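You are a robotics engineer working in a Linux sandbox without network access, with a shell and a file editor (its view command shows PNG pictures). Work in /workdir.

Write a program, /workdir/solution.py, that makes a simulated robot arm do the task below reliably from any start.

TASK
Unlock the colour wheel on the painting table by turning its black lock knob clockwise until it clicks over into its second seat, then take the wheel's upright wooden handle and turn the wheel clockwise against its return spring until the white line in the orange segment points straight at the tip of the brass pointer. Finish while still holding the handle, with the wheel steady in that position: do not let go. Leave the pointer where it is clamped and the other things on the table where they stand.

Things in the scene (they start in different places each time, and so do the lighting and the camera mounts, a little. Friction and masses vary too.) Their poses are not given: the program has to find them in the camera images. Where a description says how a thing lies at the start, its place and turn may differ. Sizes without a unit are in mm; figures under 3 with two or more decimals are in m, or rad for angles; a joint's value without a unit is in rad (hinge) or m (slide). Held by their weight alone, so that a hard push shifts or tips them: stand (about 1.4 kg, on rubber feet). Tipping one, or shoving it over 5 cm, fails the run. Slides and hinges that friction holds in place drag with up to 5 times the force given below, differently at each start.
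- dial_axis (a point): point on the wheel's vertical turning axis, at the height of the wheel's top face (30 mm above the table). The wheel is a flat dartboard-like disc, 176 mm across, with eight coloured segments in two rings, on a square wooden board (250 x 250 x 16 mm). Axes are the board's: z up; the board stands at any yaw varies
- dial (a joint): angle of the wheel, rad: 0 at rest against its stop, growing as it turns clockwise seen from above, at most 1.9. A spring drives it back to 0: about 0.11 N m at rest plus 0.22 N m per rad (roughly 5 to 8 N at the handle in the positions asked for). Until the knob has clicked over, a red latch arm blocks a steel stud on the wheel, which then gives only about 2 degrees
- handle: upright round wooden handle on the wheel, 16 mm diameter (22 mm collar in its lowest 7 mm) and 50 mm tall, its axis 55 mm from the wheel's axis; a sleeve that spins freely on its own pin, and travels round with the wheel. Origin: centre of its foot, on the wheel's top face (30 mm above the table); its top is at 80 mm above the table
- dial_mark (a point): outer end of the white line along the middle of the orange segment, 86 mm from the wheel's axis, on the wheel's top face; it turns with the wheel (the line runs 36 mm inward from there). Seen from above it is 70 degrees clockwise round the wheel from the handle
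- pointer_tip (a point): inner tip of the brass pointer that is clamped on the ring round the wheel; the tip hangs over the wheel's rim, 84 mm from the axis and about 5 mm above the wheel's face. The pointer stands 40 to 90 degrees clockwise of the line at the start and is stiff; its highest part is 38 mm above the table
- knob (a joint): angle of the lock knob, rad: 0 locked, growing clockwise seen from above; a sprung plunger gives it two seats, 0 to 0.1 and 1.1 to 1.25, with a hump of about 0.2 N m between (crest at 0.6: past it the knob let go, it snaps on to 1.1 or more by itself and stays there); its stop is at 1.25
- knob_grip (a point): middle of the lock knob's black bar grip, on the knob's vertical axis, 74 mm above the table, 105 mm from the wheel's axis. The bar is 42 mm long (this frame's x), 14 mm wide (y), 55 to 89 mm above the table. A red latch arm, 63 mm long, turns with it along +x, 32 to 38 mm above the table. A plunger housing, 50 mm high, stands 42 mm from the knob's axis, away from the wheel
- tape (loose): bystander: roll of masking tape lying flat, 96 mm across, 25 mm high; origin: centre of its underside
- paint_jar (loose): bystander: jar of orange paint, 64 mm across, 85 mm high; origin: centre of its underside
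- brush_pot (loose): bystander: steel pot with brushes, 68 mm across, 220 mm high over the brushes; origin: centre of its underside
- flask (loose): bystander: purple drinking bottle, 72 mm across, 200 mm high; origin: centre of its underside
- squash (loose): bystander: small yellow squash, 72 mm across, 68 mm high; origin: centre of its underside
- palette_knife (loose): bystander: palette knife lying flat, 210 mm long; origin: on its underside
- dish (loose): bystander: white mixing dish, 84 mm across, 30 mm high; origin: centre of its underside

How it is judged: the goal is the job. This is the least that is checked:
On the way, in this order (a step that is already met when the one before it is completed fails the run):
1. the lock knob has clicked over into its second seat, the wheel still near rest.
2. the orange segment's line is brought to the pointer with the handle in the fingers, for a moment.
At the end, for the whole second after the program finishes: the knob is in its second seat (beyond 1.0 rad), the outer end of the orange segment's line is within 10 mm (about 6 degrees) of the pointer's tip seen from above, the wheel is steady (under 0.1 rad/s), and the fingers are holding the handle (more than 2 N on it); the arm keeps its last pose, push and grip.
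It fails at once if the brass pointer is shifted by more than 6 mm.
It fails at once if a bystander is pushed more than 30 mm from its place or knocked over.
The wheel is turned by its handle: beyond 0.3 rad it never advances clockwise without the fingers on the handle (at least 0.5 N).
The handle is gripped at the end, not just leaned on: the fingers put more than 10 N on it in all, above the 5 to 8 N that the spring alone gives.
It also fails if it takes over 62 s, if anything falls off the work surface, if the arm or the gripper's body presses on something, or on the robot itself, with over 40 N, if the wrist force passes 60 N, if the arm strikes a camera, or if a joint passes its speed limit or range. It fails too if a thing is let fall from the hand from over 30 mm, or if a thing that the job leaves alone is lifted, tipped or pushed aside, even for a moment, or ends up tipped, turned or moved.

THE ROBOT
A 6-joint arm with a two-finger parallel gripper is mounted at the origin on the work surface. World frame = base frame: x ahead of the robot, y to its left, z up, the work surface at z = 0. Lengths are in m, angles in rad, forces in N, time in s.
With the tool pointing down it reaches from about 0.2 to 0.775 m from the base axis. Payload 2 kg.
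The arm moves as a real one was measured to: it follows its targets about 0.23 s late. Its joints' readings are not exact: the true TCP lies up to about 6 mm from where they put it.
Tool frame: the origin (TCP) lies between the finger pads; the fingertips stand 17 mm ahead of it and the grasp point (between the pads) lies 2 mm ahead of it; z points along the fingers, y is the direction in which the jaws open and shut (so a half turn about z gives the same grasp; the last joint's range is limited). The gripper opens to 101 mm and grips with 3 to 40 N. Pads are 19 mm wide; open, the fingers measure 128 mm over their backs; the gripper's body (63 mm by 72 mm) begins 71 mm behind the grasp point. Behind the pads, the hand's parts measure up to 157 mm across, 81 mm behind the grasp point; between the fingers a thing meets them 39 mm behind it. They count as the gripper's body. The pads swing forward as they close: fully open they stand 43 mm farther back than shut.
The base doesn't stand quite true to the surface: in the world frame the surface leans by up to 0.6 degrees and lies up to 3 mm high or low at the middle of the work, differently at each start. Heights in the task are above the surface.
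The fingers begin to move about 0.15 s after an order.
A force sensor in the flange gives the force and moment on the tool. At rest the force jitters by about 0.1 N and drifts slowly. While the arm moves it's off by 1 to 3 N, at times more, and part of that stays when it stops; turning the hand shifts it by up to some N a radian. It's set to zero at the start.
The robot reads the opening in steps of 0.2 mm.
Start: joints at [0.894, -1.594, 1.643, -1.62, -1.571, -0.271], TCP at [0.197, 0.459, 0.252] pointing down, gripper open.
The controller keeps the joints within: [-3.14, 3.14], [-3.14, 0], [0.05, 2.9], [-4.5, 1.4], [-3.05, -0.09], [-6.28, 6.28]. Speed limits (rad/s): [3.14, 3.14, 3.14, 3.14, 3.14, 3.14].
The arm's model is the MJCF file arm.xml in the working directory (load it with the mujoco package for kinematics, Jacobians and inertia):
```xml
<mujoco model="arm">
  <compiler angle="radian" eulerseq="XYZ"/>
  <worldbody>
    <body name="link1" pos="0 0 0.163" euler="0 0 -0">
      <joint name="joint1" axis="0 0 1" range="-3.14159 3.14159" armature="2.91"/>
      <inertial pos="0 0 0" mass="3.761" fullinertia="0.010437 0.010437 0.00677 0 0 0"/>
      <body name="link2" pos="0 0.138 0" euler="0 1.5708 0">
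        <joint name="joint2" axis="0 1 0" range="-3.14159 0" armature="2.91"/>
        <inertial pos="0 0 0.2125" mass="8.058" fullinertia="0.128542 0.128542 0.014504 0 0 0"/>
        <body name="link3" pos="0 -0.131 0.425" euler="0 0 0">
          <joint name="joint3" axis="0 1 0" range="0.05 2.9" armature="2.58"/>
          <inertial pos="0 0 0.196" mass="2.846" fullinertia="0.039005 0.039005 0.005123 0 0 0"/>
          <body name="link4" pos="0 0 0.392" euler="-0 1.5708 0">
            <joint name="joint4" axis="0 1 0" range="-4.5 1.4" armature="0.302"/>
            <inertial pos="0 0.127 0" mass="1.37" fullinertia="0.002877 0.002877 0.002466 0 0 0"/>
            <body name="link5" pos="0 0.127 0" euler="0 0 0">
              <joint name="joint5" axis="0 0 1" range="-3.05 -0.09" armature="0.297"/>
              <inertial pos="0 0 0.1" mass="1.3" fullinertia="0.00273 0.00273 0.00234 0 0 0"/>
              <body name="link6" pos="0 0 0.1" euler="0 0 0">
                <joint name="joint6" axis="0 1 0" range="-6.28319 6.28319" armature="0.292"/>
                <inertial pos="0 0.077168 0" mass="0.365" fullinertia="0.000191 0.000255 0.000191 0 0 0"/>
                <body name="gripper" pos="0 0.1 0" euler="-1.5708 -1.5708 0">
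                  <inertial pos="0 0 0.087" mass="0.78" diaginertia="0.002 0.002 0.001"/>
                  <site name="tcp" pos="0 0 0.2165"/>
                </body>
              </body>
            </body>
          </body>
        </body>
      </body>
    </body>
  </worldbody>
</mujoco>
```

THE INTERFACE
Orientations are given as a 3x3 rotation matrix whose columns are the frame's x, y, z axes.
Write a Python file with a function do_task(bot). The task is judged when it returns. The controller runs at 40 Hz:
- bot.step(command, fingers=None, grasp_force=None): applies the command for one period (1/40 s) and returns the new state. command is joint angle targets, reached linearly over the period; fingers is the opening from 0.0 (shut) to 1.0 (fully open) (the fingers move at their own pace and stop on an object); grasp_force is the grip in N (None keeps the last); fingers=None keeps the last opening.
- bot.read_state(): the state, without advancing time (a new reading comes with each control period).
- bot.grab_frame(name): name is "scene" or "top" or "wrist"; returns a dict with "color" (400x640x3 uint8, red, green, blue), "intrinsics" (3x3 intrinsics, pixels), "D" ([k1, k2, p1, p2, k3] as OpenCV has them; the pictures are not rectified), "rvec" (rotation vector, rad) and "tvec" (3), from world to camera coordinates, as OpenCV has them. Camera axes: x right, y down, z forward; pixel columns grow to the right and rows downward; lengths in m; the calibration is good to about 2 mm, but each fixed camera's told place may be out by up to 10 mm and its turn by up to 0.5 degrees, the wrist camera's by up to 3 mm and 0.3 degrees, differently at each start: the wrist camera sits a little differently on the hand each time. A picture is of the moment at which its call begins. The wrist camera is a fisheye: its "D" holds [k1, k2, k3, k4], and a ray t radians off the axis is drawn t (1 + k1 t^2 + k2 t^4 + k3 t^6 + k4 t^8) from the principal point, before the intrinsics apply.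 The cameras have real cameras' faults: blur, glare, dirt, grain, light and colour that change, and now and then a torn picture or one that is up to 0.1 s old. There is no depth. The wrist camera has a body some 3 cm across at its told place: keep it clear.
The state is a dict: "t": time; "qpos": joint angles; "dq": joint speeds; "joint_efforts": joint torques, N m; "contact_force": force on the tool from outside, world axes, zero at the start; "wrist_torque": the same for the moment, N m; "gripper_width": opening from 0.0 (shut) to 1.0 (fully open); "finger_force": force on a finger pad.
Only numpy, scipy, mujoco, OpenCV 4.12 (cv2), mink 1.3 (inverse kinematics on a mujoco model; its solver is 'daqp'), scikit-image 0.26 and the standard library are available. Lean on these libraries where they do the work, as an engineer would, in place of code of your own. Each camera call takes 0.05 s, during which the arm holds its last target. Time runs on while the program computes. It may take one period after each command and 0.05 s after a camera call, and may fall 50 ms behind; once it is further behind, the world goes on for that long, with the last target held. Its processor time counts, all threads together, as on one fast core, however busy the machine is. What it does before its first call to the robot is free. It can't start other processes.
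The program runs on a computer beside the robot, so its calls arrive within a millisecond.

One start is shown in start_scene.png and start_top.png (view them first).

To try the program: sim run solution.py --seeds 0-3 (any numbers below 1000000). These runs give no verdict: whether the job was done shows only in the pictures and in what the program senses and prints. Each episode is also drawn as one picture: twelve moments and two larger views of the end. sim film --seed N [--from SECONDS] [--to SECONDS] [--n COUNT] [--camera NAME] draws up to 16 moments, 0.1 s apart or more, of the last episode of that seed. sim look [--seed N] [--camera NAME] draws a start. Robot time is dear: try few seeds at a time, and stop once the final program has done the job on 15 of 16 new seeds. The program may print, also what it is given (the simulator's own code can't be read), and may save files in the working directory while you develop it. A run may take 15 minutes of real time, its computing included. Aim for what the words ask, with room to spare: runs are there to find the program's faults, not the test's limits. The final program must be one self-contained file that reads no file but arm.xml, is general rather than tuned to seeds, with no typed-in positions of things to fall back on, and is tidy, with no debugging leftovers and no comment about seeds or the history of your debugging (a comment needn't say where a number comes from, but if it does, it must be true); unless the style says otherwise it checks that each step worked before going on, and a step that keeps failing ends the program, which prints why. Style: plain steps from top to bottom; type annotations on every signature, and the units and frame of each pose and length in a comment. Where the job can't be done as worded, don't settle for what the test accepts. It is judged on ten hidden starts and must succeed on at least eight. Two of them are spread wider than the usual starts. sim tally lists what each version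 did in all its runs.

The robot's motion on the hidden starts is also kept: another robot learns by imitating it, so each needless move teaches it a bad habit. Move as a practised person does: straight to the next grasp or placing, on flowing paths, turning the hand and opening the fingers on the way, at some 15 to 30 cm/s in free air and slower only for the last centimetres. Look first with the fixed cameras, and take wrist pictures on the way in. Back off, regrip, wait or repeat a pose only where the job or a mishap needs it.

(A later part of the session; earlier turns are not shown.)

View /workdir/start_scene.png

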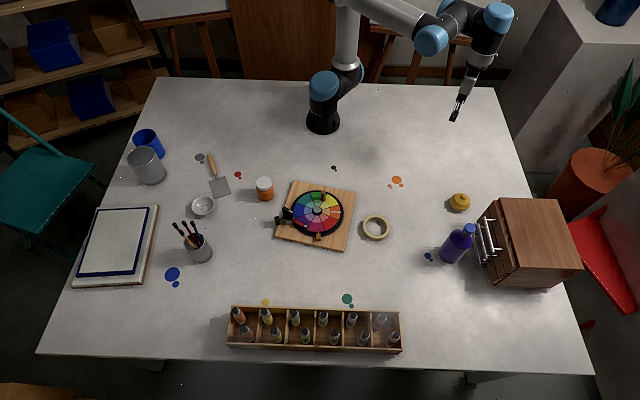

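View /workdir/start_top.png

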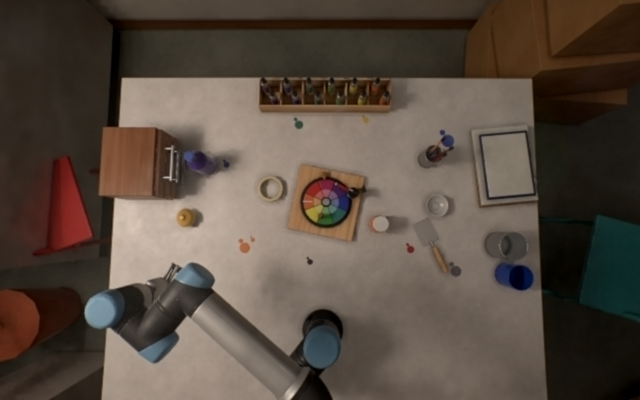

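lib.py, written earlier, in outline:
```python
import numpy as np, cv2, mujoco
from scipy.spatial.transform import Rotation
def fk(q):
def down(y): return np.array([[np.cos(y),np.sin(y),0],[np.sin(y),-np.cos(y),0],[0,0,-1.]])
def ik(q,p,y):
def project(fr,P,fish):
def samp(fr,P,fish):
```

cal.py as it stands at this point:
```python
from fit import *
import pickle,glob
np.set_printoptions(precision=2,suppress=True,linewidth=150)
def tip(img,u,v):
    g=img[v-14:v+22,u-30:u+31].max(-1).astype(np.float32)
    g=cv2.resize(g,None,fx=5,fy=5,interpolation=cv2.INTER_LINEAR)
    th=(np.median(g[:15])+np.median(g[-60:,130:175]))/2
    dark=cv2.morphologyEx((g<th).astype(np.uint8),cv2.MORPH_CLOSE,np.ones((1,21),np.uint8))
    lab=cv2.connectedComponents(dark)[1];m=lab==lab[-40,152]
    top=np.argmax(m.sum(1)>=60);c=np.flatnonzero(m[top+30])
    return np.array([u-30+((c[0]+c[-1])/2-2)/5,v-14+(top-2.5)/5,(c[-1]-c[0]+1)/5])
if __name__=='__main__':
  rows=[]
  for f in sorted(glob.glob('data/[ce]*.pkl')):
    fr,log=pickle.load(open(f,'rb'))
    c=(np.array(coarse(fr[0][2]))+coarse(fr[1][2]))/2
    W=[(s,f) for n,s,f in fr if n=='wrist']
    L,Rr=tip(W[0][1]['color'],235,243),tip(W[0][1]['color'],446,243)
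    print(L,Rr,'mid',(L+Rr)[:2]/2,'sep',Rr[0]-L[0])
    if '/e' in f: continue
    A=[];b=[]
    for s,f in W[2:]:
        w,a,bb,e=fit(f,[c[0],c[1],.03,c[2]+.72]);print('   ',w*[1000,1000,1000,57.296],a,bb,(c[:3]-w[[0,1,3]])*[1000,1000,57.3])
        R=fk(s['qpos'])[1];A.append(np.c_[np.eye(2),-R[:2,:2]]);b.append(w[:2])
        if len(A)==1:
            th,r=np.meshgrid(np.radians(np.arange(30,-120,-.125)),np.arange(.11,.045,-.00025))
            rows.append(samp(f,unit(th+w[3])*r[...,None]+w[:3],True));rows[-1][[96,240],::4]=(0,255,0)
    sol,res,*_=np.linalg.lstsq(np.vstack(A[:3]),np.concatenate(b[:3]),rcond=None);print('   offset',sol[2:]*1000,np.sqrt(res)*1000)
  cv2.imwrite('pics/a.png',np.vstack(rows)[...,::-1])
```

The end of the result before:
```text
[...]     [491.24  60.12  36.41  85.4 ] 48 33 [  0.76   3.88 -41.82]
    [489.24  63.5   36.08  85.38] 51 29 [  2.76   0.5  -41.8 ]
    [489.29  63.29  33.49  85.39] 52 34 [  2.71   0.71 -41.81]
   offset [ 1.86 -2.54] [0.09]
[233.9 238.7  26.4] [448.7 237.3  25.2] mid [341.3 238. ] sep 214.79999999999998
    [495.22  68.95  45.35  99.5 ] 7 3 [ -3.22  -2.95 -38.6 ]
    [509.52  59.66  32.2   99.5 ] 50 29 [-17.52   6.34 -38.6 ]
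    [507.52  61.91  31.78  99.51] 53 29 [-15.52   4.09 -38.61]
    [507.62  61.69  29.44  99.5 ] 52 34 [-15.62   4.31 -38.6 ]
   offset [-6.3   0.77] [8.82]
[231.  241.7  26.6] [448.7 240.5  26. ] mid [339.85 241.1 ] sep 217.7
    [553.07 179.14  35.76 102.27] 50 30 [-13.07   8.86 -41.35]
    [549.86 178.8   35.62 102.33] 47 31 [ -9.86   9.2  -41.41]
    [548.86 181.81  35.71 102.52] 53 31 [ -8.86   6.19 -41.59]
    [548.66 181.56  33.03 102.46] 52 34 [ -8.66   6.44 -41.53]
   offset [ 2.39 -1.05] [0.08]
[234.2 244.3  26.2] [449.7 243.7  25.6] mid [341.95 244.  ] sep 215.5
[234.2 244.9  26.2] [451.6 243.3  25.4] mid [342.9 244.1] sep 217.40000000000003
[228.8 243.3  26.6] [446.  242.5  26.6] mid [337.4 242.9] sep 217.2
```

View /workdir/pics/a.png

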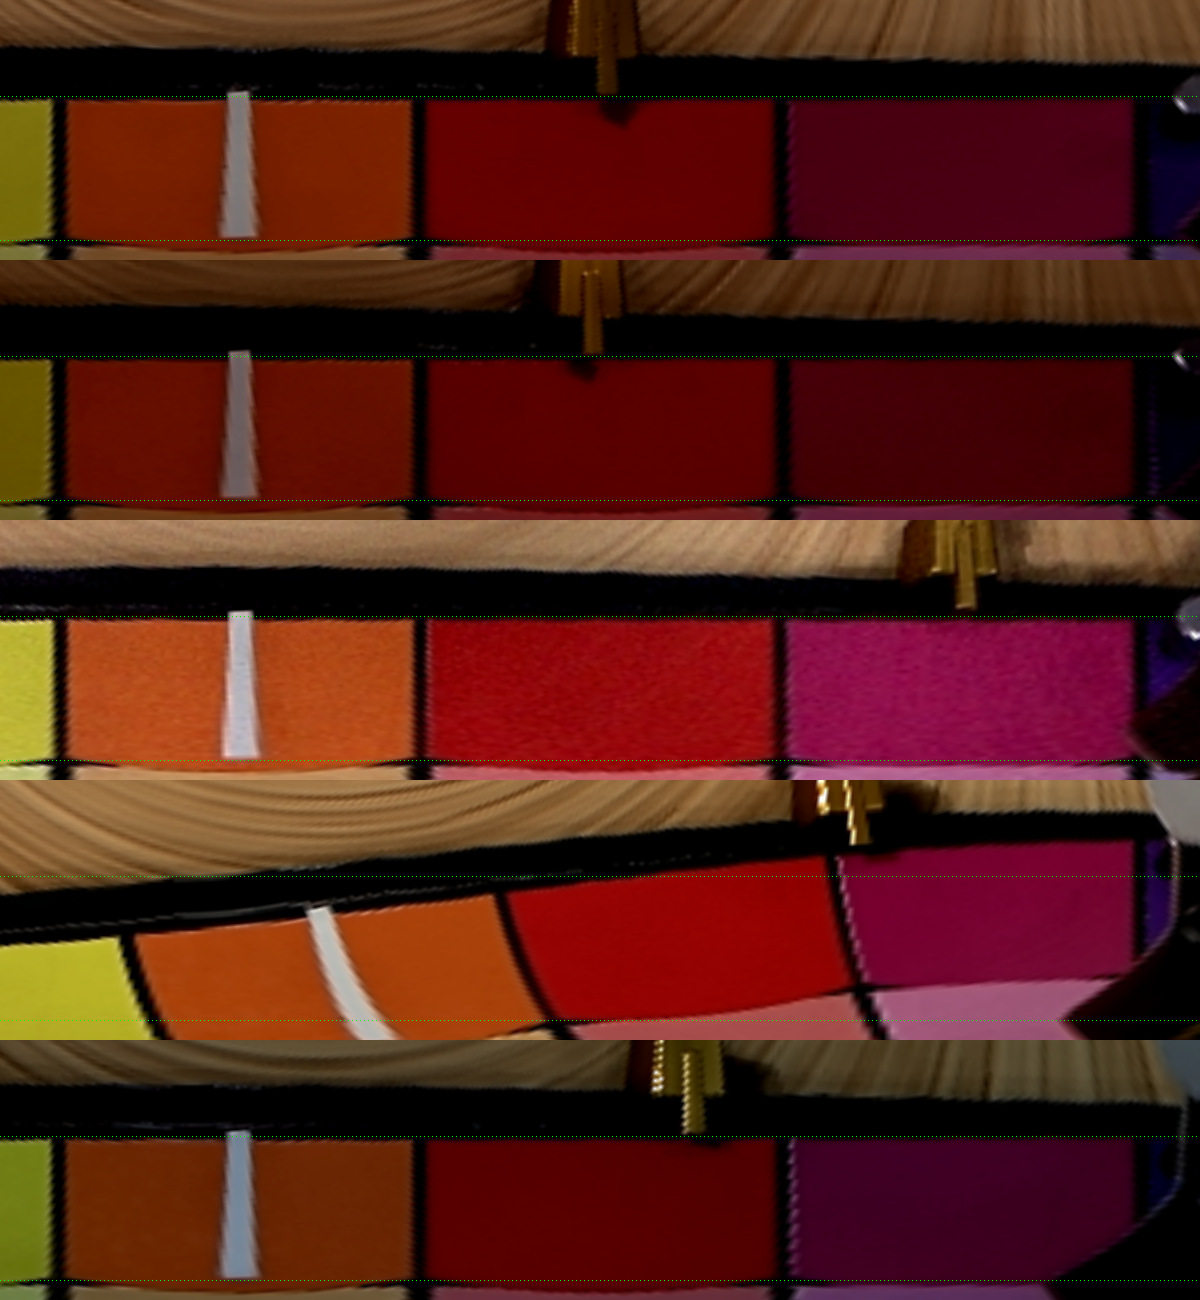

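```bash
cd /workdir; cat > solution.py <<'E'
"""Unlock the colour wheel, turn its white line to the brass pointer and hold it there.

Lengths are in m, angles in rad, forces in N and times in s. Bearings and yaws grow
anticlockwise seen from above. A pose is (x, y, z, yaw) in the world frame:
  hand pose:  the TCP, with the tool pointing down and its x axis along yaw;
  wheel pose: the centre of the wheel's top face, with the white line along yaw.
The wheel frame has its origin and x axis at the wheel pose, and z up.
"""
from collections.abc import Callable
from typing import Any

import cv2
import mink
import mujoco
import numpy as np
from scipy.interpolate import BPoly
from scipy.ndimage import gaussian_filter1d
from scipy.optimize import least_squares
from scipy.signal import fftconvolve

Array = np.ndarray
Frame = dict[str, Any]

# The stand, in the wheel frame with the wheel at rest (m, rad).
FACE_HEIGHT = 0.030                # of the wheel's face above the table
COLOUR_RADIUS = 0.0837             # outer edge of the coloured segments
RED_BEARING = np.radians(-40.5)    # where the hue that runs round the wheel passes pure red
HANDLE_RADIUS, HANDLE_BEARING, HANDLE_WIDTH = 0.055, np.radians(70), 0.016
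KNOB_RADIUS, KNOB_BEARING, KNOB_WIDTH = 0.105, np.radians(-160.3), 0.014
KNOB_TOP = 0.059
BAR_YAW = np.radians(-28)          # the knob's bar in the middle of its first seat
KNOB_TURN = 1.12                   # from there to the middle of the second seat
POINTER_HEIGHT = 0.007
KNOB_GRASP_HEIGHT = 0.050          # of the TCP
HANDLE_GRASP_HEIGHT = 0.036        # of the TCP

# The hand.
FULL_OPENING = 0.101               # m
READY_OPENING = 0.044              # m, on the way to a grasp
KNOB_GRIP, HANDLE_GRIP = 40.0, 30.0  # N
# Marks on the fully open fingertips' outlines as the wrist camera sees them (m, tool frame).
FINGERTIPS = np.array([[0.0070, -0.0583, -0.026], [0.0070, 0.0583, -0.026]])

# Motion.
PERIOD = 0.025                     # s
CRUISE = 0.27                      # m/s
SPEED_UP, SLOW_DOWN = 0.6, 0.2     # m/s^2
TURN_LEVER = 0.14                  # m of path that one rad of hand turn counts for
FORCE_LIMIT = 22.0                 # N of change within a move that counts as a collision
AIM_TOLERANCE = np.radians(2.0)    # between the white line and the pointer
TRIES = 3


class StepFailed(Exception):
    """A step of the job did not work; the message says why."""


# ---------------------------------------------------------------- geometry

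def polar(radius: Array | float, bearing: Array | float, height: float = 0.0) -> Array:
    """Points (..., 3) in m from cylindrical coordinates about a frame's z axis."""
    return np.stack(np.broadcast_arrays(radius * np.cos(bearing), radius * np.sin(bearing), height), -1)


def turn_z(yaw: float) -> Array:
    """Rotation matrix of yaw (rad) about z."""
    return cv2.Rodrigues(np.array([0.0, 0.0, yaw]))[0]


def wrap(angle: float) -> float:
    """The same angle within [-pi, pi) rad."""
    return (angle + np.pi) % (2 * np.pi) - np.pi


def to_world(wheel: Array, points: Array) -> Array:
    """World points (m) from points in the wheel frame (m)."""
    return points @ turn_z(wheel[3]).T + wheel[:3]


def knob_grasp(wheel: Array) -> Array:
    """Hand pose with the jaws across the locked knob's bar and the camera over the wheel."""
    return np.r_[to_world(wheel, polar(KNOB_RADIUS, KNOB_BEARING, KNOB_GRASP_HEIGHT)), wheel[3] + BAR_YAW]


def handle_grasp(wheel: Array, sweep: float) -> Array:
    """Hand pose on the handle, the jaws in line with its travel over a clockwise sweep (rad)."""
    place = to_world(wheel, polar(HANDLE_RADIUS, HANDLE_BEARING, HANDLE_GRASP_HEIGHT))
    return np.r_[place, wheel[3] + HANDLE_BEARING - np.pi - sweep / 2]


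# ---------------------------------------------------------------- vision

def project(frame: Frame, points: Array) -> Array:
    """Pixels (..., 2) at which world points (..., 3), in m, are drawn."""
    local = points.reshape(-1, 1, 3) @ cv2.Rodrigues(frame["rvec"])[0].T + frame["tvec"]
    if len(frame["D"]) == 4:
        pixels = cv2.fisheye.distortPoints(local[..., :2] / local[..., 2:], frame["intrinsics"], frame["D"])
    else:
        pixels = cv2.projectPoints(local, np.zeros(3), np.zeros(3), frame["intrinsics"], frame["D"])[0]
    return pixels.reshape(*points.shape[:-1], 2)


def colours_at(frame: Frame, points: Array) -> Array:
    """RGB values (n, ..., 3) seen at world points (n, ..., 3), in m; black outside the picture."""
    pixels = project(frame, points).reshape(len(points), -1, 2).astype(np.float32)
    return cv2.remap(frame["color"], pixels, None, cv2.INTER_LINEAR).reshape(points.shape).astype(float)


def search_wheel(frame: Frame, middle: Array, half_size: tuple[float, float]) -> Array | None:
    """Rough wheel pose: where the hue runs once round a disc, in a world rectangle (m)."""
    cell = 0.005  # m
    x, y = np.meshgrid(*(m + np.arange(-h, h, cell) for m, h in zip(middle, half_size)))
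    rgb = colours_at(frame, np.stack([x, y, np.full_like(x, FACE_HEIGHT)], -1)) + 10
    hue = rgb @ np.exp(2j * np.pi / 3 * np.arange(3)) / rgb.sum(-1)
    side = np.arange(-17, 18) * cell
    disc = -side - 1j * side[:, None]
    kernel = ((abs(disc) > 0.02) & (abs(disc) < COLOUR_RADIUS)) * np.exp(-1j * np.angle(disc))
    kernel /= abs(kernel).sum()
    match = fftconvolve(hue, kernel, "same")
    # A patch of one colour matches both senses of hue alike; only the wheel prefers one.
    score = abs(match) - abs(fftconvolve(hue, kernel.conj(), "same"))
    best = np.unravel_index(score.argmax(), score.shape)
    if score[best] < 0.06:
        return None
    return np.array([x[best], y[best], FACE_HEIGHT, -np.angle(match[best]) - RED_BEARING])


def wheel_edges() -> tuple[Array, Array, Array]:
    """Points (m) on the dark spokes and the colours' rim, their normals (wheel frame), and which are spokes."""
    spoke, radius = (g.ravel() for g in np.meshgrid(
        np.radians(22.5 + 45 * np.arange(8)), [0.028, 0.035, 0.042, 0.056, 0.063, 0.070, 0.077]))
    rim = np.radians(45 * np.arange(8)[:, None] + [-16, -8, 8, 16]).ravel()
    points = np.r_[polar(radius, spoke), polar(COLOUR_RADIUS, rim)]
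    normals = np.r_[polar(1.0, spoke + np.pi / 2), polar(1.0, rim)]
    return points, normals, np.arange(len(points)) < len(spoke)


EDGE_POINTS, EDGE_NORMALS, IS_SPOKE = wheel_edges()


def find_edges(frame: Frame, wheel: Array, reach: float) -> tuple[Array, Array]:
    """The wheel's edge points (m, world) as seen within reach (m) of their places, and which were seen."""
    step, flank = 0.0004, 6  # m between samples; samples from a spoke's middle to the colour beside it
    across = np.arange(-reach - flank * step, reach + flank * step, step)
    along = np.cross(EDGE_NORMALS, [0, 0, 1])[:, None] * np.array([[-0.0015], [0.0015]])
    strips = (EDGE_POINTS[:, None] + along)[:, :, None] + EDGE_NORMALS[:, None, None] * across[:, None]
    light = gaussian_filter1d(colours_at(frame, to_world(wheel, strips)).max(-1).mean(1), 1.2)
    before, here, after = light[:, :-2 * flank], light[:, flank:-flank], light[:, 2 * flank:]
    fall = -4 * np.gradient(light, axis=1)[:, flank:-flank]
    score = np.where(IS_SPOKE[:, None], np.sqrt(before * after) - here, fall)
    row, column = np.arange(len(score)), score[:, 1:-1].argmax(1) + 1
    left, peak, right = (score[row, column + k] for k in (-1, 0, 1))
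    seen = (peak >= np.maximum(left, right)) & (peak > np.maximum(4, 0.15 * before[row, column]))
    offset = across[flank + column] + step / 2 * (left - right) / np.minimum(left - 2 * peak + right, -1e-6)
    return to_world(wheel, EDGE_POINTS + EDGE_NORMALS * offset[:, None])[seen], seen


def edge_misfit(wheel: Array, eye: Array, rays: Array, seen: Array) -> Array:
    """How far (mm) the rays from the eye (m, world) meet the wheel's face from its seen edges."""
    hits = eye + rays * (wheel[2] - eye[2]) / rays[:, 2:]
    local = (hits - wheel[:3]) @ turn_z(wheel[3])
    return 1000 * ((local - EDGE_POINTS[seen]) * EDGE_NORMALS[seen]).sum(1)


def fit_wheel(frame: Frame, wheel: Array) -> Array | None:
    """Exact wheel pose in a wrist picture, from a rough one; None if its edges aren't clear."""
    eye = -cv2.Rodrigues(frame["rvec"])[0].T @ frame["tvec"]  # m, world
    for reach in (0.012, 0.004, 0.003):  # m
        points, seen = find_edges(frame, wheel, reach)
        if seen.sum() < 30:
            return None
        fit = least_squares(edge_misfit, wheel, args=(eye, points - eye, seen), loss="cauchy",
                            f_scale=120 * reach, x_scale=[1, 1, 1, 10], max_nfev=12, ftol=1e-3)
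        wheel = fit.x
    agreeing = IS_SPOKE[seen][abs(fit.fun) < 0.8]
    return wheel if agreeing.sum() >= 22 and (~agreeing).sum() >= 10 else None


def find_stripe(frame: Frame, wheel: Array, hub: Array, radii: Array, bearings: Array,
                tint: list[float]) -> float | None:
    """Bearing (rad) of a 4 mm wide stripe of the given RGB tint at radii (m) from hub (m), wheel frame."""
    lines = hub + polar(radii, bearings[:, None])
    beside = polar(0.0042, bearings + np.pi / 2)[:, None]
    left, middle, right = ((colours_at(frame, to_world(wheel, lines + k * beside)) @ tint).mean(1)
                           for k in (-1, 0, 1))
    contrast = gaussian_filter1d(middle - np.maximum(left, right), 2.0)
    return float(bearings[contrast.argmax()]) if contrast.max() > 5 else None


def find_sweep(frame: Frame, wheel: Array, least: float, most: float) -> float | None:
    """Clockwise angle (rad) from the white line to the pointer, looked for between least and most."""
    bearing = find_stripe(frame, wheel, np.array([0, 0, POINTER_HEIGHT]), np.linspace(0.0865, 0.0905, 5),
                          -np.arange(least, most, 0.004), [0.7, 0.3, -0.7])
    return None if bearing is None else -bearing


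def find_knob_angle(frame: Frame, wheel: Array) -> float | None:
    """Clockwise angle (rad) of the knob from its first seat, by the white stripe on its bar."""
    bearing = find_stripe(frame, wheel, polar(KNOB_RADIUS, KNOB_BEARING, KNOB_TOP), np.linspace(0.007, 0.016, 10),
                          BAR_YAW - np.arange(-0.3, 1.5, 0.02), [0.33, 0.33, 0.33])
    return None if bearing is None else BAR_YAW - bearing


def find_fingertip(frame: Frame, expected: Array) -> Array:
    """Pixel of a dark fingertip's mark near the expected pixel: its middle column and top row."""
    zoom = 5
    corner = np.round(expected).astype(int) - [30, 14]
    patch = frame["color"][corner[1]:corner[1] + 36, corner[0]:corner[0] + 61].max(-1)
    patch = cv2.resize(patch.astype(np.float32), None, fx=zoom, fy=zoom)
    level = (np.median(patch[:3 * zoom]) + np.median(patch[-12 * zoom:, 26 * zoom:35 * zoom])) / 2
    dark = cv2.morphologyEx((patch < level).astype(np.uint8), cv2.MORPH_CLOSE, np.ones((1, 4 * zoom + 1)))
    labels = cv2.connectedComponents(dark)[1]
    finger = labels == labels[-8 * zoom, 30 * zoom]
    top = np.argmax(finger.sum(1) >= 12 * zoom)
    columns = np.flatnonzero(finger[top:top + 6 * zoom + 1].any(0))
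    return corner + (np.array([(columns[0] + columns[-1] + 1) / 2, top]) / zoom - 0.5)


def find_camera_shift(frame: Frame, hand: Array) -> Array | None:
    """Correction to the wrist camera's tvec (m, camera frame) that puts the open fingertips where it sees them."""
    tips = hand[:3] + (FINGERTIPS * [1, -1, -1]) @ turn_z(hand[3]).T  # m, world
    seen = np.array([find_fingertip(frame, pixel) for pixel in project(frame, tips)])
    fit = least_squares(lambda shift: (project(frame | {"tvec": frame["tvec"] + shift}, tips) - seen).ravel(),
                        np.zeros(3))
    return fit.x if abs(fit.fun).max() < 1.2 and np.linalg.norm(fit.x) < 0.007 else None


# ---------------------------------------------------------------- the robot

class Robot:
    """The arm with its tool pointing down, and what its wrist camera has seen of the wheel."""

    def __init__(self, bot: Any) -> None:
        self.bot = bot
        self.model = mink.Configuration(mujoco.MjModel.from_xml_path("arm.xml"))
        self.limits = [mink.ConfigurationLimit(self.model.model)]
        self.task = mink.FrameTask("tcp", "site", position_cost=1.0, orientation_cost=0.3)
        self.state = bot.read_state()
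        self.target = np.zeros(4)        # commanded hand pose
        self.halt()
        self.camera_shift = np.zeros(3)  # m, wrist camera frame
        self.wheel = np.zeros(4)         # best known wheel pose
        self.fits: list[Array] = []      # wheel poses from wrist pictures

    @property
    def opening(self) -> float:
        """Gap between the pads, m."""
        return self.state["gripper_width"] * FULL_OPENING

    def halt(self) -> None:
        """Make the hand's measured pose its target."""
        self.model.update(self.state["qpos"])
        tcp = self.model.get_transform_frame_to_world("tcp", "site")
        yaw = tcp.rotation().compute_yaw_radians()
        self.target = np.r_[tcp.translation(), self.target[3] + wrap(yaw - self.target[3])]

    def step(self, hand: Array, opening: float | None = None, grip: float | None = None) -> None:
        """Command a hand pose, and if given an opening (m) and a grip (N), for one period."""
        facing = mink.SO3.from_z_radians(hand[3]) @ mink.SO3.from_x_radians(np.pi)
        self.task.set_target(mink.SE3.from_rotation_and_translation(facing, hand[:3]))
        for _ in range(2):
            speeds = mink.solve_ik(self.model, [self.task], PERIOD, "daqp", damping=1e-6, limits=self.limits)
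            self.model.integrate_inplace(speeds, PERIOD)
        self.target = hand
        self.state = self.bot.step(self.model.q, None if opening is None else opening / FULL_OPENING, grip)

    def wait_until(self, done: Callable[[], bool], timeout: float) -> bool:
        """Hold the target until done() or for timeout (s); tell whether it came true."""
        end = self.state["t"] + timeout
        while not done() and self.state["t"] < end:
            self.step(self.target)
        return done()

    def follow(self, path: Callable[[float], Array], duration: float, opening: float | None = None) -> None:
        """Follow the hand poses path(t) for duration (s); stop on a collision."""
        start, rest_force = self.bot.read_state()["t"], self.state["contact_force"]
        elapsed = 0.0
        while elapsed < duration:
            elapsed = min(self.bot.read_state()["t"] - start + PERIOD, duration)
            self.step(path(elapsed), opening)
            if np.linalg.norm(self.state["contact_force"] - rest_force) > FORCE_LIMIT:
                self.halt()
                self.step(self.target)
                raise StepFailed("the hand met an unexpected force")

    def ease(self, path: Callable[[float], Array], duration: float) -> None:
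        """Follow the hand poses path(0..1) from rest to rest in duration (s)."""
        self.follow(lambda t: path((1 - np.cos(np.pi * t / duration)) / 2), duration)

    def picture(self) -> Frame:
        """A wrist picture, with the camera's place corrected."""
        frame = self.bot.grab_frame("wrist")
        return frame | {"tvec": frame["tvec"] + self.camera_shift}

    def watch_wheel(self) -> None:
        """Update the resting wheel's pose from one wrist picture; the median drops late or torn ones."""
        frame = self.picture()
        if not self.fits:
            rough = search_wheel(frame, self.wheel[:2], (0.13, 0.13))
            if rough is not None and np.linalg.norm(rough[:2] - self.wheel[:2]) < 0.04:
                self.wheel = np.r_[rough[:2], self.wheel[2:]]
        fit = fit_wheel(frame, self.wheel)
        if fit is not None:
            self.fits.append(fit)
            self.wheel = np.median(self.fits[-3:], axis=0)

    def reach(self, grasp: Callable[[Array], Array], lift: float, drop: float) -> None:
        """Swing to the hand pose grasp(wheel), steering by wrist pictures on the way in.

        The curve leaves upwards towards lift (m) above its start, or level if that is 0,
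        and arrives straight down from drop (m) above its end.
        """
        start, planned, up = self.target, grasp(self.wheel), np.array([0.0, 0.0, 1.0, 0.0])
        end = np.r_[planned[:3], start[3] + wrap(planned[3] - start[3])]
        leaving = [start, start + lift * up, start + lift * up] if lift else [start]
        controls = np.array([*leaving, end + drop * up, end + drop * up, end])
        poses = BPoly(controls[:, None], [0, 1])(np.linspace(0, 1, 200))
        pieces = np.linalg.norm(np.diff(poses, axis=0) * [1, 1, 1, TURN_LEVER], axis=1)  # m
        gone = np.cumsum(pieces) - pieces / 2
        speeds = np.minimum(CRUISE, np.sqrt(2 * np.minimum(SPEED_UP * gone, SLOW_DOWN * (pieces.sum() - gone))))
        times = np.r_[0, np.cumsum(pieces / speeds)]
        picture_times = [times[-1] - early for early in (1.05, 0.85, 0.65, 0.45, 0.25) if early < times[-1]]
        correction, last_time = np.zeros(4), 0.0

        def steered(t: float) -> Array:
            """Hand pose at time t (s), drawn smoothly towards where the wheel now appears."""
            nonlocal correction, last_time
            if picture_times and t >= picture_times[0]:
                picture_times.pop(0)
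                self.watch_wheel()
            correction += (grasp(self.wheel) - planned - correction) * (1 - np.exp((last_time - t) / 0.12))
            last_time = t
            return np.array([np.interp(t, times, column) for column in poses.T]) + correction

        self.follow(steered, times[-1], READY_OPENING)

    def grip(self, width: float, force: float) -> None:
        """Close the fingers with force (N) on a thing of the given width (m)."""
        self.step(self.target, 0.0, force)
        self.wait_until(lambda: self.holds(width, 0.7 * force), 1.5)
        if not self.holds(width, 0.4 * force):
            raise StepFailed(f"the fingers closed to {self.opening * 1000:.0f} mm, not on {width * 1000:.0f} mm")

    def holds(self, width: float, force: float) -> bool:
        """Whether the pads press with force (N) on a thing of the given width (m)."""
        return abs(self.opening - width) < 0.004 and self.state["finger_force"] > force

    def release(self) -> None:
        """Open the fingers clear of what they hold."""
        self.step(self.target, READY_OPENING)
        if not self.wait_until(lambda: self.opening > 0.028, 1.5):
            raise StepFailed("the fingers did not open")


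# ---------------------------------------------------------------- the steps

def locate_wheel(robot: Robot) -> None:
    """Find the wheel roughly with both fixed cameras, anywhere within the arm's reach."""
    top = search_wheel(robot.bot.grab_frame("top"), np.array([0.45, 0.0]), (0.45, 0.6))
    if top is None:
        raise StepFailed("the top camera shows no colour wheel")
    scene = search_wheel(robot.bot.grab_frame("scene"), top[:2], (0.15, 0.15))
    if scene is None or abs(wrap(scene[3] - top[3])) > 0.35:
        raise StepFailed("the scene camera does not confirm the wheel")
    robot.wheel = np.r_[(top[:3] + scene[:3]) / 2, top[3] + wrap(scene[3] - top[3]) / 2]


def calibrate_wrist_camera(robot: Robot) -> None:
    """Correct the wrist camera's place by the open fingertips; if they aren't clear, keep the told place."""
    for _ in range(TRIES):
        shift = find_camera_shift(robot.bot.grab_frame("wrist"), robot.target)
        if shift is not None:
            robot.camera_shift = shift
            return
    print("The fingertips are not clear in the wrist picture: using the camera's told place.")


def unlock(robot: Robot) -> None:
    """Take the knob's bar, turn it into its second seat and let go."""
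    low = robot.target[2] < robot.wheel[2] + 0.1
    robot.reach(knob_grasp, lift=0.07 if low else 0.0, drop=0.07 if low else 0.13)
    if not robot.fits:
        raise StepFailed("the wrist camera did not make out the wheel")
    robot.grip(KNOB_WIDTH, KNOB_GRIP)
    start = robot.target
    robot.ease(lambda share: start - [0, 0, 0, share * KNOB_TURN], 1.2)
    robot.wait_until(lambda: abs(robot.state["dq"][5]) < 0.5, 0.5)
    robot.release()


def inspect(robot: Robot) -> tuple[float, float]:
    """The knob's angle and the clockwise sweep from the white line to the pointer (rad)."""
    frame = robot.picture()
    wheel = fit_wheel(frame, robot.wheel)
    if wheel is None:
        raise StepFailed("the wheel is not clear in the wrist picture")
    robot.wheel, robot.fits = wheel, [wheel]
    knob, sweep = find_knob_angle(frame, wheel), find_sweep(frame, wheel, np.radians(30), np.radians(100))
    if knob is None or sweep is None:
        raise StepFailed("the knob's stripe or the pointer is not clear in the wrist picture")
    return knob, sweep


def turn_wheel(robot: Robot, sweep: float) -> None:
    """Carry the handle clockwise through sweep (rad); its sleeve spins, so the hand keeps its yaw."""
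    start, bearing = robot.target, robot.wheel[3] + HANDLE_BEARING
    axis = start - np.r_[polar(HANDLE_RADIUS, bearing), 0]  # m, world, at the hand's height
    robot.ease(lambda share: axis + np.r_[polar(HANDLE_RADIUS, bearing - share * sweep), 0],
               0.5 + 0.7 * abs(sweep))
    robot.wheel = robot.wheel - [0, 0, 0, sweep]
    robot.wait_until(lambda: abs(robot.state["dq"]).max() < 0.01, 1.0)


def do_task(bot: Any) -> None:
    robot = Robot(bot)
    locate_wheel(robot)
    calibrate_wrist_camera(robot)
    unlock(robot)
    knob, sweep = inspect(robot)
    print(knob, np.degrees(sweep))
    robot.reach(lambda wheel: handle_grasp(wheel, sweep), 0.065, 0.08)
    robot.grip(HANDLE_WIDTH, HANDLE_GRIP)
    turn_wheel(robot, sweep)
    frame = robot.picture()
    wheel = fit_wheel(frame, robot.wheel)
    print(wheel - robot.wheel, np.degrees(find_sweep(frame, wheel, -0.5, 0.5)))
E
cat > off.py <<'E'
import pickle,glob,time,numpy as np,solution as S
from lib import fk
np.set_printoptions(precision=2,suppress=True,linewidth=170)
def hand(s):
    p,R=fk(s['qpos']);return np.r_[p,np.arctan2(R[1,0],R[0,0])]
for f in sorted(glob.glob('data/[ce]*.pkl')):
    fr,log=pickle.load(open(f,'rb'))
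    t=time.process_time();top=S.search_wheel(fr[0][2],np.array([.45,0]),(.45,.6));t1=time.process_time()-t
    sc=S.search_wheel(fr[1][2],top[:2],(.15,.15));w=(top+sc)/2
    W=[(s,f) for n,s,f in fr if n=='wrist']
    sh=S.find_camera_shift(W[0][1],hand(W[0][0]));print(f,round(t1,3),sh*1000,S.find_camera_shift(W[1][1],hand(W[1][0]))*1000,w*[1000,1000,1000,57.3])
    A=[];b=[]
    for s,g in (W[2:] if '/c' in f else W[6:]):
        g=g|{'tvec':g['tvec']+sh};t=time.process_time()
        r=S.search_wheel(g,w[:2],(.13,.13));u=S.fit_wheel(g,np.r_[r[:2],w[2:]]);t=time.process_time()-t
        if u is None: print('   none',r*[1000,1000,1000,57.3]);continue
        sw=S.find_sweep(g,u,.5,1.75)
        print('   ',u*[1000,1000,1000,57.296],(r-u)*[1000,1000,0,57.3],round(t,3),sw and round(np.degrees(sw),1),S.find_knob_angle(g,u))
        R=fk(s['qpos'])[1];A.append(np.c_[np.eye(2),-R[:2,:2]]);b.append(u[:2])
    if '/c' in f:
        sol,res,*_=np.linalg.lstsq(np.vstack(A[:3]),np.concatenate(b[:3]),rcond=None);print('   offset',sol[2:]*1000,np.sqrt(res)*1000)
E
python off.py
```

```text
data/c1799214406.297.pkl 0.039 [ 1.82 -0.58 -2.01] [ 1.82 -0.59 -2.02] [550.    20.    30.   108.62]
    [552.81  25.55  33.74 109.08] [-2.81 -0.55 -0.    0.99] 0.015 44.2 None
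    [550.86  26.21  33.23 109.06] [-0.86 -1.21 -0.   -1.94] 0.013 44.7 -0.01999999999999974
    [550.99  28.55  33.25 109.21] [-0.99  1.45 -0.   -4.68] 0.014 44.9 -0.03999999999999976
    [551.01  28.45  32.2  109.18] [-1.01  1.55 -0.   -1.48] 0.014 44.7 -0.03999999999999976
   offset [1.8  0.26] [0.13]
data/c1799214406.310.pkl 0.022 [ 2.39 -3.23 -0.24] [ 2.39 -3.24 -0.24] [602.5  60.   30.  101.6]
    [610.28  62.04  34.68 102.1 ] [-2.78 -2.04 -0.    1.68] 0.014 42.4 None
    [608.09  62.57  34.32 102.11] [-5.59 -2.57 -0.   -0.43] 0.015 42.6 0.02000000000000024
    [608.18  64.89  34.34 102.21] [-0.68  0.11 -0.   -2.93] 0.013 43.1 2.7755575615628914e-16
    [608.22  64.29  33.41 102.15] [-0.72  0.71 -0.   -0.06] 0.011 42.9 0.02000000000000024
   offset [ 1.85 -0.15] [0.08]
data/c1799214407.113.pkl 0.019 [ 2.85  0.   -2.94] [ 2.81 -0.01 -3.01] [485.    57.5   30.    85.35]
    [491.86  61.44  37.06  85.44] [-1.86 -3.94 -0.   -0.79] 0.014 88.9 None
    [490.68  63.05  37.1   85.41] [-5.68 -5.55 -0.   -2.  ] 0.012 89.2 2.7755575615628914e-16
    [491.94  64.76  36.96  85.38] [-1.94 -2.26 -0.   -2.44] 0.013 89.6 0.02000000000000024
    [491.97  64.53  36.56  85.39] [-1.97 -2.03 -0.   -3.28] 0.012 89.4 0.060000000000000275
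   offset [1.66 0.43] [0.07]
data/c1799214407.139.pkl 0.016 [ 1.86 -1.8   1.1 ] [ 1.87 -1.81  1.09] [492.5   60.    30.   100.84]
    [509.9   60.5   37.39  99.61] [-2.4  -5.5  -0.    0.81] 0.012 69.4 None
    [508.27  61.45  37.48  99.49] [-0.77 -6.45 -0.   -1.12] 0.012 70.1 2.7755575615628914e-16
    [508.62  63.4   37.05  99.5 ] [-1.12 -3.4  -0.   -3.41] 0.011 70.6 2.7755575615628914e-16
    [508.71  63.17  36.71  99.5 ] [-1.21 -3.17 -0.   -2.  ] 0.012 70.4 0.02000000000000024
   offset [1.61 0.25] [0.09]
data/c1799214423.641.pkl 0.018 [ 0.97 -0.42 -1.34] [ 0.99 -0.42 -1.27] [537.5  182.5   30.   102.53]
    [551.81 179.34  38.21 102.29] [-4.31  3.16 -0.    1.41] 0.013 54.5 None
    [549.52 180.04  38.13 102.34] [-2.02 -2.54 -0.   -0.78] 0.012 55.0 2.7755575615628914e-16
    [549.77 182.42  38.29 102.51] [-2.27  0.08 -0.   -1.57] 0.014 55.0 2.7755575615628914e-16
    [549.59 182.17  37.66 102.46] [-2.09  0.33 -0.   -1.01] 0.011 55.0 2.7755575615628914e-16
   offset [1.94 0.01] [0.09]
data/e1799214175.290.pkl 0.026 [2.22 1.35 0.17] [2.21 1.35 0.19] [507.5   62.5   30.    97.56]
   none [507.5   57.5   30.   100.53]
   none [507.5   52.5   30.    96.71]
   none [507.5   52.5   30.    95.55]
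    [508.82  57.86  34.42  97.29] [-1.32 -5.36 -0.   -2.5 ] 0.012 69.9 -0.03999999999999976
    [508.36  58.05  33.36  97.41] [-0.86 -0.55 -0.   -1.92] 0.011 69.9 -0.01999999999999974
    [508.09  58.37  33.46  97.43] [-0.59 -0.87 -0.   -1.52] 0.011 69.9 -0.01999999999999974
    [508.1   58.36  33.47  97.43] [-0.6  -0.86 -0.   -1.49] 0.011 69.9 -0.01999999999999974
    [507.55  59.95  34.56  97.3 ] [-0.05 -2.45 -0.   -3.19] 0.012 69.9 -0.03999999999999976
    [507.59  60.52  34.67  97.35] [-0.09 -3.02 -0.   -1.39] 0.013 69.9 2.7755575615628914e-16
data/e1799214175.817.pkl 0.025 [ 2.73  1.2  -1.36] [ 2.71  1.19 -1.43] [502.5  -27.5   30.    69.17]
   none [507.5  -32.5   30.    71.33]
   none [507.5  -32.5   30.    68.97]
   none [502.5  -27.5   30.    71.19]
    [508.63 -26.48  38.94  71.46] [-6.13 -1.02 -0.   -0.57] 0.011 80.4 -0.01999999999999974
    [508.02 -25.87  37.06  71.72] [-5.52 -1.63 -0.   -0.37] 0.011 80.7 0.04000000000000026
    [508.26 -25.8   37.17  71.73] [-5.76 -1.7  -0.   -0.49] 0.011 80.7 0.04000000000000026
    [508.26 -25.81  37.18  71.73] [-5.76 -1.69 -0.   -0.49] 0.01 80.7 0.04000000000000026
    [509.69 -23.71  37.12  71.76] [-2.19 -3.79 -0.   -1.16] 0.01 80.9 0.02000000000000024
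    [510.24 -23.42  37.7   71.73] [-2.74 -4.08 -0.   -4.23] 0.011 80.7 2.7755575615628914e-16
data/e1799214176.926.pkl 0.016 [-0.44  0.55 -0.89] [-0.45  0.55 -0.89] [615.   137.5   30.   112.03]
   none [620.   132.5   30.   109.34]
   none [620.   132.5   30.   111.45]
   none [620.   127.5   30.   113.92]
    [624.84 126.8   33.38 110.39] [-4.84  0.7  -0.    2.89] 0.011 55.7 2.7755575615628914e-16
    [624.3  127.12  32.97 110.44] [-4.3   0.38 -0.    2.86] 0.011 55.7 0.04000000000000026
    [624.23 127.44  33.4  110.45] [-4.23  0.06 -0.    2.79] 0.012 55.7 0.04000000000000026
    [624.23 127.43  33.39 110.46] [-4.23  0.07 -0.    2.85] 0.013 55.7 0.04000000000000026
    [623.6  129.23  33.69 110.46] [-3.6   3.27 -0.   -0.21] 0.012 55.7 0.04000000000000026
    [623.57 130.22  33.46 110.43] [-3.57  2.28 -0.    2.39] 0.012 55.9 0.060000000000000275
```

```bash
cd /workdir; sed -i 's/\[\[0.0070, -0.0583, -0.026\], \[0.0070, 0.0583, -0.026\]\]/[[0.0052, -0.0585, -0.026], [0.0052, 0.0582, -0.026]]/' solution.py
python off.py | grep -E "offset|pkl"
cat > touch.py <<'E'
exec(open('/workdir/solution.py').read())
def do_task(bot):
    r=Robot(bot);locate_wheel(r);calibrate_wrist_camera(r)
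    r.reach(lambda w:knob_grasp(w)+[0,0,.04,0],0,.1)
    r.step(r.target,0.004,10);r.wait_until(lambda:False,.8)
    r.watch_wheel();print(np.round(np.array(r.fits)*1000,1))
    f0=r.state['contact_force'];t=r.target.copy()
    for i in range(200):
        t=t-[0,0,.00015,0];r.step(t);f=r.state['contact_force']-f0
        if f[2]>.8:
            m=mink.Configuration(r.model.model);m.update(r.state['qpos']);z=m.get_transform_frame_to_world('tcp','site').translation()[2]
            print('tip above face',round((z-.017-r.wheel[2])*1000,2),'cmd',round((t[2]-.017-r.wheel[2])*1000,2),f.round(1))
        if f[2]>6:break
    for i in range(10): t=t+[0,0,.001,0];r.step(t)
E
sim run touch.py --seeds 4-6 | grep -v drawn
```

```text
data/c1799214406.297.pkl 0.028 [ 1.97 -2.22 -2.59] [ 1.98 -2.23 -2.59] [550.    20.    30.   108.62]
   offset [3.53 0.42] [0.13]
data/c1799214406.310.pkl 0.02 [ 2.55 -4.87 -0.81] [ 2.55 -4.88 -0.81] [602.5  60.   30.  101.6]
   offset [3.58 0.01] [0.09]
data/c1799214407.113.pkl 0.017 [ 2.97 -1.64 -3.59] [ 2.97 -1.65 -3.58] [485.    57.5   30.    85.35]
   offset [3.43 0.55] [0.07]
data/c1799214407.139.pkl 0.018 [ 2.01 -3.44  0.53] [ 2.02 -3.45  0.52] [492.5   60.    30.   100.84]
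   offset [3.34 0.4 ] [0.09]
data/c1799214423.641.pkl 0.017 [ 1.13 -2.04 -1.76] [ 1.15 -2.06 -1.84] [537.5  182.5   30.   102.53]
   offset [3.59 0.17] [0.09]
data/e1799214175.290.pkl 0.025 [ 2.38 -0.28 -0.4 ] [ 2.37 -0.29 -0.38] [507.5   62.5   30.    97.56]
data/e1799214175.817.pkl 0.028 [ 2.86 -0.43 -1.85] [ 2.87 -0.42 -1.85] [502.5  -27.5   30.    69.17]
data/e1799214176.926.pkl 0.018 [-0.35 -1.04 -1.47] [-0.33 -1.1  -1.53] [615.   137.5   30.   112.03]
seed 4: ran (8.7 s)
  peaks (forces smoothed over 0.04 s; joint_speed as a share of its limit): {'wrist_N': 10.6, 'joint_speed': 0.22}
  printed:
    [[ 508.3   57.9   40.1 1733.6]
     [ 507.7   57.8   37.2 1732.4]
     [ 507.4   58.    36.7 1734.4]
     [ 507.2   58.1   36.7 1736.1]]
    tip above face 58.32 cmd 56.99 [-0.1 -0.6  1.2]
    tip above face 58.25 cmd 56.84 [-0.7 -0.7  3.8]
    tip above face 58.2 cmd 56.69 [-1.2 -0.4  5.2]
    tip above face 58.15 cmd 56.54 [-1.8 -0.4  7.1]
seed 5: ran (8.77 s)
  peaks (forces smoothed over 0.04 s; joint_speed as a share of its limit): {'wrist_N': 9.85, 'joint_speed': 0.2}
  printed:
    [[ 609.6   58.2   31.3 1783.2]
     [ 608.5   59.6   33.5 1777.8]
     [ 608.1   59.9   33.3 1781.7]
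     [ 608.    60.2   33.8 1784.3]]
    tip above face 58.54 cmd 57.2 [-0.2 -0.   1. ]
    tip above face 58.45 cmd 57.05 [-0.7  0.2  3.1]
    tip above face 58.4 cmd 56.9 [-1.2  0.2  4.4]
    tip above face 58.38 cmd 56.75 [-1.7  0.4  5.7]
    tip above face 58.34 cmd 56.6 [-2.   0.2  6.8]
seed 6: ran (8.67 s)
  peaks (forces smoothed over 0.04 s; joint_speed as a share of its limit): {'wrist_N': 11.15, 'joint_speed': 0.21}
  printed:
    [[ 490.3   58.7   38.3 1488.2]
     [ 489.4   59.4   36.6 1487.2]
     [ 489.1   59.6   36.6 1488.7]
     [ 489.1   59.8   36.7 1489.9]]
    tip above face 57.62 cmd 56.28 [-0.9  0.1  3.3]
    tip above face 57.57 cmd 56.13 [-1.8  0.4  5.4]
    tip above face 57.54 cmd 55.98 [-2.3  0.4  7.4]
3 run
```

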